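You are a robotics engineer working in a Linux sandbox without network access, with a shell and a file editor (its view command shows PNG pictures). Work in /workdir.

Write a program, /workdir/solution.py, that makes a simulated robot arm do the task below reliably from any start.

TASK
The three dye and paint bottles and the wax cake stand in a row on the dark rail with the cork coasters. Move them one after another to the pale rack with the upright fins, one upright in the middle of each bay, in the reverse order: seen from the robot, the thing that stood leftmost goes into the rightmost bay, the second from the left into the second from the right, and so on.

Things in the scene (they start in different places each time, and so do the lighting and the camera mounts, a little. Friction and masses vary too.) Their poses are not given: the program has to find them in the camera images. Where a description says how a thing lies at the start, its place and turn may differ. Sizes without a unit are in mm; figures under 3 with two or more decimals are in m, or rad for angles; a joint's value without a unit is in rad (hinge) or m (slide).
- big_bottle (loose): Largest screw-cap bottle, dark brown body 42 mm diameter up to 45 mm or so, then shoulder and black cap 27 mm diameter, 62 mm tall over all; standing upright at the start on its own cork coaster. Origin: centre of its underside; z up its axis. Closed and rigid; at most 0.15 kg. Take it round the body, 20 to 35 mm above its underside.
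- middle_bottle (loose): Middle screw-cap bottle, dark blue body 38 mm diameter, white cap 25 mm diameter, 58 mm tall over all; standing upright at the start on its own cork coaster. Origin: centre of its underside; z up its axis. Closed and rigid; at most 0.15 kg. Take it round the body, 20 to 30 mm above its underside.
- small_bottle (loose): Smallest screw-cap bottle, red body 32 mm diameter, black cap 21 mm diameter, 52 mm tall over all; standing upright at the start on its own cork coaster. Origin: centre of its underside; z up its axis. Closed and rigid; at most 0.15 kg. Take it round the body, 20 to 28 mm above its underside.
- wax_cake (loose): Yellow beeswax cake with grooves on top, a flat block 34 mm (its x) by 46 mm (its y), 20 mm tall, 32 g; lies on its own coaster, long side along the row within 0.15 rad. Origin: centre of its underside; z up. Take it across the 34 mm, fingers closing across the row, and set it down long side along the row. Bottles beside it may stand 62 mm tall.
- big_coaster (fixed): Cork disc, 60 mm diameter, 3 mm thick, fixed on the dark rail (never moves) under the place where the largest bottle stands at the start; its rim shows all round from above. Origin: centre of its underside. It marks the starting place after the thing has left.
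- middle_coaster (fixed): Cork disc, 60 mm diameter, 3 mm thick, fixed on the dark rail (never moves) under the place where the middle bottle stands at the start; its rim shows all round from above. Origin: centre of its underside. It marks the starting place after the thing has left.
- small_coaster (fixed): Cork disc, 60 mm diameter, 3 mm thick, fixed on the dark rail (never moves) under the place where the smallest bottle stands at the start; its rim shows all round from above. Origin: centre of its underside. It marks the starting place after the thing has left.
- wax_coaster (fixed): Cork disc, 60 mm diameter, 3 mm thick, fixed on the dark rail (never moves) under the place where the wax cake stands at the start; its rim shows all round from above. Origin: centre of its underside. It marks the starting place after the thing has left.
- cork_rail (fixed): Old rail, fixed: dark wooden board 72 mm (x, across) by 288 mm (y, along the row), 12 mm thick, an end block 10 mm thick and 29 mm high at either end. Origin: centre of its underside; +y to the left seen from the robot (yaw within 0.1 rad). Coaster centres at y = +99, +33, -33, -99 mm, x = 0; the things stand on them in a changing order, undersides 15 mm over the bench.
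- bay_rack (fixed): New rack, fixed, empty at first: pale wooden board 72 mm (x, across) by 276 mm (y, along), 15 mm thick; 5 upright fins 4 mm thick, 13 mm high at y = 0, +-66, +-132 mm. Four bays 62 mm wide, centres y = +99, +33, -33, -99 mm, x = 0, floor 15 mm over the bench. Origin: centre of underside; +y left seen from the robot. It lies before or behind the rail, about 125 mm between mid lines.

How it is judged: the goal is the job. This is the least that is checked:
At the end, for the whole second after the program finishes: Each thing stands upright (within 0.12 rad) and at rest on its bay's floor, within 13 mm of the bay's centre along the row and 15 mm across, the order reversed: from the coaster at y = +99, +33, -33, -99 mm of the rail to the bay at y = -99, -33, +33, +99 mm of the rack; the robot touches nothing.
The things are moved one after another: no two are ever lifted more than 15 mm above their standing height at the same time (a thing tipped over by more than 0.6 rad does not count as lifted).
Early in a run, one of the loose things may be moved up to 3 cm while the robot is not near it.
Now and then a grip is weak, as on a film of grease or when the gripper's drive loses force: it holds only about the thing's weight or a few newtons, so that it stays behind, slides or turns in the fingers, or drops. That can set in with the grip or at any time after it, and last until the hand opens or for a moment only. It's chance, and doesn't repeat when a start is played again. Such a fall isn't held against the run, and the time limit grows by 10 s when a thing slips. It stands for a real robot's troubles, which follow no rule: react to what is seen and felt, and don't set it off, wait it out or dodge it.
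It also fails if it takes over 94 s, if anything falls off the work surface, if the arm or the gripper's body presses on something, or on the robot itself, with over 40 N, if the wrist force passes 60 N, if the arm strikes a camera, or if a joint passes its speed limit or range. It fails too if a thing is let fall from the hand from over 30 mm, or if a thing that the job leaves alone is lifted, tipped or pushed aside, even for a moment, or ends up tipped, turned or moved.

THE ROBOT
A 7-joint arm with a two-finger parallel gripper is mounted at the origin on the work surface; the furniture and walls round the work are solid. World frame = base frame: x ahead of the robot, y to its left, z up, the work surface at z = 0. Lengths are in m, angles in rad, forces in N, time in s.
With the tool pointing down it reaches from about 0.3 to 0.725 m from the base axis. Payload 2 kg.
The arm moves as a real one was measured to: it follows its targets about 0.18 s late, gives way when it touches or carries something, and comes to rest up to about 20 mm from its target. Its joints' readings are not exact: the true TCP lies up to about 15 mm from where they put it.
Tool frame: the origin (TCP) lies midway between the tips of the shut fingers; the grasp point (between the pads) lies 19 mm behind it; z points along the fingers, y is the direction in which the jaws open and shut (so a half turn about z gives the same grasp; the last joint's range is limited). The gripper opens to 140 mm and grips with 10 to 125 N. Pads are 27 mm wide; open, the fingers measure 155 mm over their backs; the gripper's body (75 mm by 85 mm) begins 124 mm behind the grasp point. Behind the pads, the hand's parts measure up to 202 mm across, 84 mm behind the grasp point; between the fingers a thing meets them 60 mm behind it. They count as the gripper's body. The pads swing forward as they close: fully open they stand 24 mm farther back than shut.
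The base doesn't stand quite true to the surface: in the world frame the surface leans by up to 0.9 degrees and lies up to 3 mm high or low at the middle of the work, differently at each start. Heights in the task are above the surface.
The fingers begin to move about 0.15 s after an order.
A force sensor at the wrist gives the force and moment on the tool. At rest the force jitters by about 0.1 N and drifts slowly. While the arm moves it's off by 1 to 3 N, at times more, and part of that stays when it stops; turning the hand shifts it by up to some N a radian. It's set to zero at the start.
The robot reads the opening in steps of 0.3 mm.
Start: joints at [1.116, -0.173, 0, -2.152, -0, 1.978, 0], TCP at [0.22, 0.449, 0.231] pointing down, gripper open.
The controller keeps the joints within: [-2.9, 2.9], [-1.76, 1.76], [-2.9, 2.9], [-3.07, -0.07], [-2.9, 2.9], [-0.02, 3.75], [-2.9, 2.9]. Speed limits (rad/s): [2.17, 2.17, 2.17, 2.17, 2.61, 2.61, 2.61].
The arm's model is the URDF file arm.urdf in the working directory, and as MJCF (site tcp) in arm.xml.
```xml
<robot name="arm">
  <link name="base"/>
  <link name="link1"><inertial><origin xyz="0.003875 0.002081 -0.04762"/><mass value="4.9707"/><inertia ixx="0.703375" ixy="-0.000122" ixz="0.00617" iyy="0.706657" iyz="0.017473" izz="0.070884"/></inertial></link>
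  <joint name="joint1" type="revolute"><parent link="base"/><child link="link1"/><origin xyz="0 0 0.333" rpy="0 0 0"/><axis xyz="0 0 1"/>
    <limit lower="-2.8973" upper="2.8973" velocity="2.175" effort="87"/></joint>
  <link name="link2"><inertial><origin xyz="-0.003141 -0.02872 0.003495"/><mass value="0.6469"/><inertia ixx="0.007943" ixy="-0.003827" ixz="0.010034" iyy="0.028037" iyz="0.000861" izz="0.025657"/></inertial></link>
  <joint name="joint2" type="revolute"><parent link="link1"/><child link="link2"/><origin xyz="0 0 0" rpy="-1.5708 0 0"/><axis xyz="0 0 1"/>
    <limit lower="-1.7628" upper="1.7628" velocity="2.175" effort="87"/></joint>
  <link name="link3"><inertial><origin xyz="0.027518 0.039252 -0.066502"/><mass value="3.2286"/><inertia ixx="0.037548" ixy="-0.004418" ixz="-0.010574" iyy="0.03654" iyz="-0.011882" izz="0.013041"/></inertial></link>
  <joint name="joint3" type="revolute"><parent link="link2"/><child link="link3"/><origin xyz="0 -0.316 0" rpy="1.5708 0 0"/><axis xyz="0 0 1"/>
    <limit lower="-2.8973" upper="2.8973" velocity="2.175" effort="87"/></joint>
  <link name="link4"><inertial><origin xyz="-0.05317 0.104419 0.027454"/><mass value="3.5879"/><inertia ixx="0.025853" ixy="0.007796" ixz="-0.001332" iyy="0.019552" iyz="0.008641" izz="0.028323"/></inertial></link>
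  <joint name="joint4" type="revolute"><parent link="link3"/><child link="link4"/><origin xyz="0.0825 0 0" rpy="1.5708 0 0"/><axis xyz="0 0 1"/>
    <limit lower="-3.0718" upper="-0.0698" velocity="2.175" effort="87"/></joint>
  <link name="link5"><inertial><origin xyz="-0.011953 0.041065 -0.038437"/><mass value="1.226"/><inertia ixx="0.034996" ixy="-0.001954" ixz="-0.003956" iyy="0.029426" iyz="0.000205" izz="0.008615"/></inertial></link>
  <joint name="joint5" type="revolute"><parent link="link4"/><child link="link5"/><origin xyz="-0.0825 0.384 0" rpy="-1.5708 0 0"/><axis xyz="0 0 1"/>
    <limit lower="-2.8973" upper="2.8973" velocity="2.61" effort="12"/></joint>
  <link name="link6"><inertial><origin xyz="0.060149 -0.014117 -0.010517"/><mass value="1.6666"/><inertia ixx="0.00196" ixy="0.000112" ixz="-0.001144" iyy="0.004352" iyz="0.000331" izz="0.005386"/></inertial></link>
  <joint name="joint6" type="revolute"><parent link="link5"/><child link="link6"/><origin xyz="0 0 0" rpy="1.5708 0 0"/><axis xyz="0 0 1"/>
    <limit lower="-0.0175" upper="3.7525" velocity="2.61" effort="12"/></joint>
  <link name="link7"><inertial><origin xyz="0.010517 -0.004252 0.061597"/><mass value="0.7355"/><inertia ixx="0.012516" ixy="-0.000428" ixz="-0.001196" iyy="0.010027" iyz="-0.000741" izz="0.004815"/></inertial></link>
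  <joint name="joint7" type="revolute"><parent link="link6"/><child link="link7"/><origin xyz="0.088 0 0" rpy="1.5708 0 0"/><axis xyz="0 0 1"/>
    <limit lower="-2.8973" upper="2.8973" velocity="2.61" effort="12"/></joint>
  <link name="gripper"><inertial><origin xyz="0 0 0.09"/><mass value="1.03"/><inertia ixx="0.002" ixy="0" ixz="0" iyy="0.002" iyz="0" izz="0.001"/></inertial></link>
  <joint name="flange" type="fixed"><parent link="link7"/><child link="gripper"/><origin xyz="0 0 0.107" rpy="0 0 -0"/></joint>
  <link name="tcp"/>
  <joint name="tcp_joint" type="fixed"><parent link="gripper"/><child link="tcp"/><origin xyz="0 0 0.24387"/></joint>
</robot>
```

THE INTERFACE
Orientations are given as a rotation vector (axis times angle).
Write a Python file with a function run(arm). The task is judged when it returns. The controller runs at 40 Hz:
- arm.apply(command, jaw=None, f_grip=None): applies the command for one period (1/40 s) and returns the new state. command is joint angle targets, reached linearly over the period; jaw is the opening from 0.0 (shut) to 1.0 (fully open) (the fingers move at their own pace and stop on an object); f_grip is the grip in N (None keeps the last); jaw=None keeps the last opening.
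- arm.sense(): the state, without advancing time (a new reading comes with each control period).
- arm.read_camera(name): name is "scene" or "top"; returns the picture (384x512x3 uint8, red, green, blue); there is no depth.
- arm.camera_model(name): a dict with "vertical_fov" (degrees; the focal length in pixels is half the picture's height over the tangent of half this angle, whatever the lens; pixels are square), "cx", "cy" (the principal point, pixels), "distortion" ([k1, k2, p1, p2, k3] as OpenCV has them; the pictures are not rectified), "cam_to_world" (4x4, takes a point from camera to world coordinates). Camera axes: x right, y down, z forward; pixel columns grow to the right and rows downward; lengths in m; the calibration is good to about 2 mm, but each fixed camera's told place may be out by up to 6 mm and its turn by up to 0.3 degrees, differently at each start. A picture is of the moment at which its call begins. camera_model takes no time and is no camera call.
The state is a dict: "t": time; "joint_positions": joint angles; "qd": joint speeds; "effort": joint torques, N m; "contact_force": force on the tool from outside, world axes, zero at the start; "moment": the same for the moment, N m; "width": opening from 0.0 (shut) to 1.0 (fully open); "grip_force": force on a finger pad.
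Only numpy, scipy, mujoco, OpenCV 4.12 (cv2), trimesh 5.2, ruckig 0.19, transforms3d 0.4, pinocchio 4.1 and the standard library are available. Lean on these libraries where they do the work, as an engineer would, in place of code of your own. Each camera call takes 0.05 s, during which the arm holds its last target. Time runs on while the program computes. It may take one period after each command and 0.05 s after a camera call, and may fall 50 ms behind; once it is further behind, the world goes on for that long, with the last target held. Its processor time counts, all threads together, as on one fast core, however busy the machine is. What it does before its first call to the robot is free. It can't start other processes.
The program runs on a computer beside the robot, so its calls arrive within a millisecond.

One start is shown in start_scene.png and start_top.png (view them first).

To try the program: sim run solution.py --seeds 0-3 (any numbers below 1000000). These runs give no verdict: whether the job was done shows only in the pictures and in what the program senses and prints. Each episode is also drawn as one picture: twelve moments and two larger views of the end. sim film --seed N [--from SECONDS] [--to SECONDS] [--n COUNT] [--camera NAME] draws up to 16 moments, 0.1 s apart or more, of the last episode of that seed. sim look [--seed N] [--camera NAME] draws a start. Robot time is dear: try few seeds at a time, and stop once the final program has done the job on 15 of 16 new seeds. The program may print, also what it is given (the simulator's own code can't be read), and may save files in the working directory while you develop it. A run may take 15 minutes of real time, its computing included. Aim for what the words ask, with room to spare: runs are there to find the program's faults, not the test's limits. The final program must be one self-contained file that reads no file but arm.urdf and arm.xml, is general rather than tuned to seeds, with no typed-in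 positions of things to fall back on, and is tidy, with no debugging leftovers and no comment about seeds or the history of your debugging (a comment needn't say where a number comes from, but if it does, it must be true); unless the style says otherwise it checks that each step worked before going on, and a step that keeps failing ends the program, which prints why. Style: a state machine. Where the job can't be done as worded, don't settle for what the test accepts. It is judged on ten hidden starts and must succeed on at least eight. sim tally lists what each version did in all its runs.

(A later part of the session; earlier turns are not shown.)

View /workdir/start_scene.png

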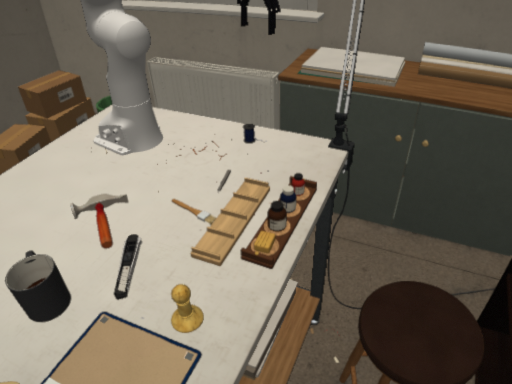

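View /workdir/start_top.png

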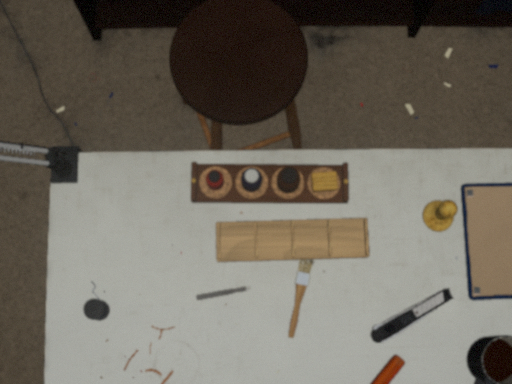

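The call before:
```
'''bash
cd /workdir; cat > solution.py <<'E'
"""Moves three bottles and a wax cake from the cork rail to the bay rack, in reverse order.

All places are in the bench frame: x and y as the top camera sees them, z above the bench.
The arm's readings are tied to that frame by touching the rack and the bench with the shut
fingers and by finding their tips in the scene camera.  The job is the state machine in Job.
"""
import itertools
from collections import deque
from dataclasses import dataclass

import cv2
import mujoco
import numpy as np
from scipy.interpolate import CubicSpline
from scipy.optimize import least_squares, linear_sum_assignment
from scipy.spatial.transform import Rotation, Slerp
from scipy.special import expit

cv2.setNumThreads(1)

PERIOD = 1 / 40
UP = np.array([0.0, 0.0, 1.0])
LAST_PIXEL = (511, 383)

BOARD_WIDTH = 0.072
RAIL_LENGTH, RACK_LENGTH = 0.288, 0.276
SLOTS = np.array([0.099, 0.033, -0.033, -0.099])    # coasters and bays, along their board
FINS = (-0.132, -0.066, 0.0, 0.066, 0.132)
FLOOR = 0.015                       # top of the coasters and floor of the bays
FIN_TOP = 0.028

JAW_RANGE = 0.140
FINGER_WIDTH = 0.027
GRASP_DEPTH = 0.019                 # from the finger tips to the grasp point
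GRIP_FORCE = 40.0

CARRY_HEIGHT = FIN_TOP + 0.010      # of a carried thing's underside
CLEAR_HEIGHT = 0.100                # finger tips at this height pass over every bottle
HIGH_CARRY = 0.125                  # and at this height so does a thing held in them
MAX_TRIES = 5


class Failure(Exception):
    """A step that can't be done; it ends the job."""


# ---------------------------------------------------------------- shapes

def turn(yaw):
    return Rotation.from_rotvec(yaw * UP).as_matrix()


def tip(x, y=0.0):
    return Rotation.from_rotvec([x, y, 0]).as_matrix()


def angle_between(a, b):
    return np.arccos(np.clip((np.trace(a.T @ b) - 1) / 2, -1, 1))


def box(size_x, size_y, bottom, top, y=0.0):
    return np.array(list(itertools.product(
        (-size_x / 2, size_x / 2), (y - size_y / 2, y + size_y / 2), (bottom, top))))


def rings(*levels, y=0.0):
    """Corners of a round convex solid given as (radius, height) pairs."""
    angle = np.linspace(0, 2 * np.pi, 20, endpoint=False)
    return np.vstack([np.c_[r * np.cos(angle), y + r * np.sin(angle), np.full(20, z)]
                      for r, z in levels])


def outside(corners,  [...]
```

```text
      fit big bottle 0.068
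      fit middle bottle 0.01
      fit wax cake 0
      fit small bottle 0.039
data/r_101698.pkl 0.42
14.9 0.01 4 wax [-138.39 -277.72   15.  ] tilt0.00 | sma [-120.63  -15.41   15.  ] tilt0.00 | mid [-128.73 -147.15   15.  ] tilt0.00 | big [-111.28  115.91   15.  ] tilt0.00
     grip 0.03 0.01 [ 438.07 -321.84   21.  ] -1.69 0.068 [564.61 -38.52  21.  ] -1.53 0.068 True
      fit wax cake 0
24.4 0.08 3 wax [-0.5  -0.66 15.  ] tilt0.00 | sma [-120.63  -15.41   15.  ] tilt0.00 | mid [-128.73 -147.15   15.  ] tilt0.00 | big [-111.28  115.91   15.  ] tilt0.00
     grip 0.04 0.01 [ 444.99 -256.92   22.  ] -1.41 0.07200000000000001 [ 567.4  -104.46   22.  ] -1.53 0.07200000000000001 True
      fit middle bottle 0.012
33.1 0.15 2 wax [-0.5  -0.66 15.  ] tilt0.00 | sma [-120.63  -15.41   15.  ] tilt0.00 | mid [ 1.74  3.08 15.  ] tilt0.00 | big [-111.28  115.91   15.  ] tilt0.00
     grip 0.04 0.01 [ 450.31 -190.89   21.  ] -1.41 0.066 [ 570.18 -170.41   21.  ] -1.53 0.066 True
      fit small bottle 0.097
41.5 0.15 1 wax [-0.5  -0.66 15.  ] tilt0.00 | sma [ 0.11  3.32 15.  ] tilt0.00 | mid [ 1.74  3.08 15.  ] tilt0.00 | big [-111.28  115.91   15.  ] tilt0.00
     grip 0.04 0.01 [ 456.9  -125.23   24.  ] -1.41 0.07600000000000001 [ 572.97 -236.35   24.  ] -1.53 0.07600000000000001 True
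      fit big bottle 0.115
49.9 0.16 0 wax [-0.5  -0.66 15.  ] tilt0.00 | sma [ 0.11  3.32 15.  ] tilt0.00 | mid [ 1.74  3.08 15.  ] tilt0.00 | big [-0.22  2.92 15.  ] tilt0.00
      fit middle bottle 0.043
      fit big bottle 0.118
      fit wax cake 0
      fit small bottle 0.089
data/r_184609.pkl 0.49
15.7 0.01 4 wax [124.36  75.4   15.  ] tilt0.00 | sma [ 134.   -187.83   15.  ] tilt0.00 | mid [131.11 -57.52  15.  ] tilt0.00 | big [118.4  206.71  15.  ] tilt0.00
     grip 0.03 0.01 [ 569.09 -331.66   21.  ] -1.55 0.066 [ 447.93 -135.31   21.  ] -1.64 0.066 True
      fit small bottle 0.091
24.9 0.17 3 wax [124.36  75.4   15.  ] tilt0.00 | sma [-4.05 -3.78 15.  ] tilt0.00 | mid [131.11 -57.52  15.  ] tilt0.00 | big [118.4  206.71  15.  ] tilt0.00
     grip 0.04 0.01 [ 570.5  -267.31   22.  ] -1.55 0.07200000000000001 [ 443.52 -201.16   22.  ] -1.64 0.07200000000000001 True
      fit middle bottle 0.036
33.2 0.19 2 wax [124.36  75.4   15.  ] tilt0.00 | sma [-4.05 -3.78 15.  ] tilt0.00 | mid [-1.51 -1.16 15.  ] tilt0.00 | big [118.4  206.71  15.  ] tilt0.00
     grip 0.03 0.01 [ 568.24 -200.08   21.  ] -1.55 0.068 [ 439.12 -267.01   21.  ] -1.64 0.068 True
      fit wax cake 0
41.5 0.09 1 wax [-2.01 -1.22 15.  ] tilt0.00 | sma [-4.05 -3.78 15.  ] tilt0.00 | mid [-1.51 -1.16 15.  ] tilt0.00 | big [118.4  206.71  15.  ] tilt0.00
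     grip 0.04 0.01 [ 566.65 -134.53   24.  ] -1.55 0.07600000000000001 [ 434.71 -332.87   24.  ] -1.64 0.07600000000000001 False
      fit big bottle 0.129
50.4 0.25 0 wax [-2.01 -1.22 15.  ] tilt0.00 | sma [-4.05 -3.78 15.  ] tilt0.00 | mid [-1.51 -1.16 15.  ] tilt0.00 | big [-1.69  0.63 15.  ] tilt0.00
      fit big bottle 0.202
      fit middle bottle 0.013
      fit wax cake 0
      fit small bottle 0.079
data/r_313171.pkl 0.6
14.8 0.01 4 wax [-122.41 -141.93   15.  ] tilt0.00 | sma [-127.43  120.43   15.  ] tilt0.00 | mid [-120.29 -275.32   15.  ] tilt0.00 | big [-119.79  -10.54   19.19] tilt0.20
     grip 0.07 0.01 [ 441.16 -296.46   22.  ] -1.66 0.07200000000000001 [592.17 -36.72  22.  ] -1.69 0.07200000000000001 True
      fit middle bottle 0.008
24.1 0.24 3 wax [-122.41 -141.93   15.  ] tilt0.00 | sma [-127.43  120.43   15.  ] tilt0.00 | mid [-0.44  2.54 15.  ] tilt0.00 | big [-119.79  -10.54   19.19] tilt0.20
     grip 0.07 0.01 [ 446.76 -229.27   21.  ] -1.67 0.068 [ 584.61 -102.28   21.  ] -1.69 0.068 False
      fit wax cake 0
32.7 0.1 2 wax [-1.86  0.46 15.  ] tilt0.00 | sma [-127.43  120.43   15.  ] tilt0.00 | mid [-0.44  2.54 15.  ] tilt0.00 | big [-119.79  -10.54   19.19] tilt0.20
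     grip 0.07 0.01 [ 455.04 -164.63   28.01] -1.65 0.07600000000000001 [ 577.06 -167.85   24.  ] -1.69 0.07600000000000001 True
      fit big bottle 0.337
40.9 0.25 2 wax [-1.86  0.46 15.  ] tilt0.00 | sma [-127.43  120.43   15.  ] tilt0.00 | mid [-0.44  2.54 15.  ] tilt0.00 | big [ 6.44  4.6  21.88] tilt0.34
     grip 0.09 0.01 [ 581.   -164.16   30.38] -1.65 0.07600000000000001 [ 577.06 -167.85   24.  ] -1.69 0.07600000000000001 False
      fit small bottle 0.113
49.4 0.22 1 wax [-1.86  0.46 15.  ] tilt0.00 | sma [-0.95  3.48 15.  ] tilt0.00 | mid [-0.44  2.54 15.  ] tilt0.00 | big [ 6.44  4.6  21.88] tilt0.34
     grip 0.09 0.01 [ 581.   -164.16   30.38] -1.65 0.07600000000000001 [ 577.06 -167.85   24.  ] -1.69 0.07600000000000001 False
      fit big bottle 0.082
      fit middle bottle 0.01
      fit wax cake 0
      fit small bottle 0.037
data/r_404278.pkl 0.56
15.5 0.01 4 wax [-99.37 212.44  15.  ] tilt0.00 | sma [-101.91   80.99   15.  ] tilt0.00 | mid [-102.77  -50.98   15.  ] tilt0.00 | big [-104.99 -182.75   15.  ] tilt0.00
     grip 0.05 0.01 [ 438.25 -247.32   24.  ] -1.66 0.07600000000000001 [555.38 -72.11  24.  ] -1.64 0.07600000000000001 True
      fit big bottle 0.31
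24.1 0.21 4 wax [-99.37 212.44  15.  ] tilt0.00 | sma [-101.91   80.99   15.  ] tilt0.00 | mid [-102.77  -50.98   15.  ] tilt0.00 | big [ 5.61  3.15 21.38] tilt0.31
     grip 0.07 0.01 [558.58 -70.16  29.95] -1.64 0.07600000000000001 [555.38 -72.11  24.  ] -1.64 0.07600000000000001 True
      fit middle bottle 0.006
32.3 0.21 3 wax [-99.37 212.44  15.  ] tilt0.00 | sma [-101.91   80.99   15.  ] tilt0.00 | mid [ 1.22  2.83 15.  ] tilt0.00 | big [ 5.61  3.15 21.38] tilt0.31
     grip 0.07 0.01 [558.58 -70.16  29.95] -1.64 0.07600000000000001 [555.38 -72.11  24.  ] -1.64 0.07600000000000001 True
      fit small bottle 0.085
40.4 0.18 2 wax [-99.37 212.44  15.  ] tilt0.00 | sma [-0.1   2.93 15.  ] tilt0.00 | mid [ 1.22  2.83 15.  ] tilt0.00 | big [ 5.61  3.15 21.38] tilt0.31
     grip 0.05 0.01 [558.58 -70.16  29.95] -1.64 0.07600000000000001 [555.38 -72.11  24.  ] -1.64 0.07600000000000001 True
      fit wax cake 0
49.0 0.07 1 wax [ 0.08  3.18 15.  ] tilt0.00 | sma [-0.1   2.93 15.  ] tilt0.00 | mid [ 1.22  2.83 15.  ] tilt0.00 | big [ 5.61  3.15 21.38] tilt0.31
     grip 0.05 0.01 [558.58 -70.16  29.95] -1.64 0.07600000000000001 [555.38 -72.11  24.  ] -1.64 0.07600000000000001 True
      fit big bottle 0.096
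      fit middle bottle 0.041
      fit wax cake 0
      fit small bottle 0.089
data/r_609908.pkl 0.53
14.5 0.01 4 wax [125.36 -46.24  15.  ] tilt0.00 | sma [123.6  85.4  15. ] tilt0.00 | mid [ 132.18 -178.61   15.  ] tilt0.00 | big [ 133.7  -309.98   15.  ] tilt0.00
     grip 0.06 0.01 [ 561.   -325.73   24.  ] -1.62 0.07600000000000001 [458.38  -4.13  24.  ] -1.67 0.07600000000000001 True
      fit big bottle 0.106
24.3 0.24 3 wax [125.36 -46.24  15.  ] tilt0.00 | sma [123.6  85.4  15. ] tilt0.00 | mid [ 132.18 -178.61   15.  ] tilt0.00 | big [-0.72 -3.67 15.  ] tilt0.00
     grip 0.06 0.01 [ 565.91 -260.53   22.  ] -1.62 0.07200000000000001 [451.9  -69.81  22.  ] -1.67 0.07200000000000001 True
      fit middle bottle 0.024
33.2 0.22 2 wax [125.36 -46.24  15.  ] tilt0.00 | sma [123.6  85.4  15. ] tilt0.00 | mid [ 1.27 -1.18 15.  ] tilt0.00 | big [-0.72 -3.67 15.  ] tilt0.00
     grip 0.06 0.01 [ 565.64 -193.81   21.  ] -1.51 0.068 [ 445.42 -135.49   21.  ] -1.67 0.068 True
      fit wax cake 0
41.6 0.1 1 wax [-0.17 -0.48 15.  ] tilt0.00 | sma [123.6  85.4  15. ] tilt0.00 | mid [ 1.27 -1.18 15.  ] tilt0.00 | big [-0.72 -3.67 15.  ] tilt0.00
     grip 0.06 0.01 [ 570.32 -128.32   21.  ] -1.62 0.066 [ 438.94 -201.17   21.  ] -1.67 0.066 True
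      fit small bottle 0.063
50.2 0.18 0 wax [-0.17 -0.48 15.  ] tilt0.00 | sma [ 0.95  0.94 15.  ] tilt0.00 | mid [ 1.27 -1.18 15.  ] tilt0.00 | big [-0.72 -3.67 15.  ] tilt0.00
      fit big bottle 0.073
      fit middle bottle 0.01
      fit small bottle 0.09
      fit wax cake 0
data/r_698843.pkl 0.46
14.2 0.01 4 wax [ 122.18 -144.56   15.  ] tilt0.00 | sma [ 129.46 -275.69   15.  ] tilt0.00 | mid [110.43 118.66  15.  ] tilt0.00 | big [116.49 -13.53  15.  ] tilt0.00
     grip 0.04 0.01 [ 556.32 -225.5    21.  ] -1.48 0.066 [432.3   52.68  21.  ] -1.59 0.066 True
      fit small bottle 0.081
23.6 0.15 3 wax [ 122.18 -144.56   15.  ] tilt0.00 | sma [-1.18 -3.65 15.  ] tilt0.00 | mid [110.43 118.66  15.  ] tilt0.00 | big [116.49 -13.53  15.  ] tilt0.00
     grip 0.03 0.01 [ 550.32 -160.24   21.  ] -1.35 0.068 [431.   -13.31  21.  ] -1.59 0.068 False
      fit wax cake 0
32.5 0.07 2 wax [-0.61 -2.61 15.  ] tilt0.00 | sma [-1.18 -3.65 15.  ] tilt0.00 | mid [110.43 118.66  15.  ] tilt0.00 | big [116.49 -13.53  15.  ] tilt0.00
     grip 0.04 0.01 [545.91 -95.11  24.  ] -1.48 0.07600000000000001 [429.71 -79.29  24.  ] -1.59 0.07600000000000001 True
      fit big bottle 0.056
40.7 0.16 1 wax [-0.61 -2.61 15.  ] tilt0.00 | sma [-1.18 -3.65 15.  ] tilt0.00 | mid [110.43 118.66  15.  ] tilt0.00 | big [-0.36 -0.59 15.  ] tilt0.00
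     grip 0.05 0.01 [541.15 -28.81  22.  ] -1.48 0.07200000000000001 [ 428.41 -145.28   22.  ] -1.59 0.07200000000000001 True
      fit middle bottle 0.004
49.2 0.16 0 wax [-0.61 -2.61 15.  ] tilt0.00 | sma [-1.18 -3.65 15.  ] tilt0.00 | mid [ 1.8   1.33 15.  ] tilt0.00 | big [-0.36 -0.59 15.  ] tilt0.00
```

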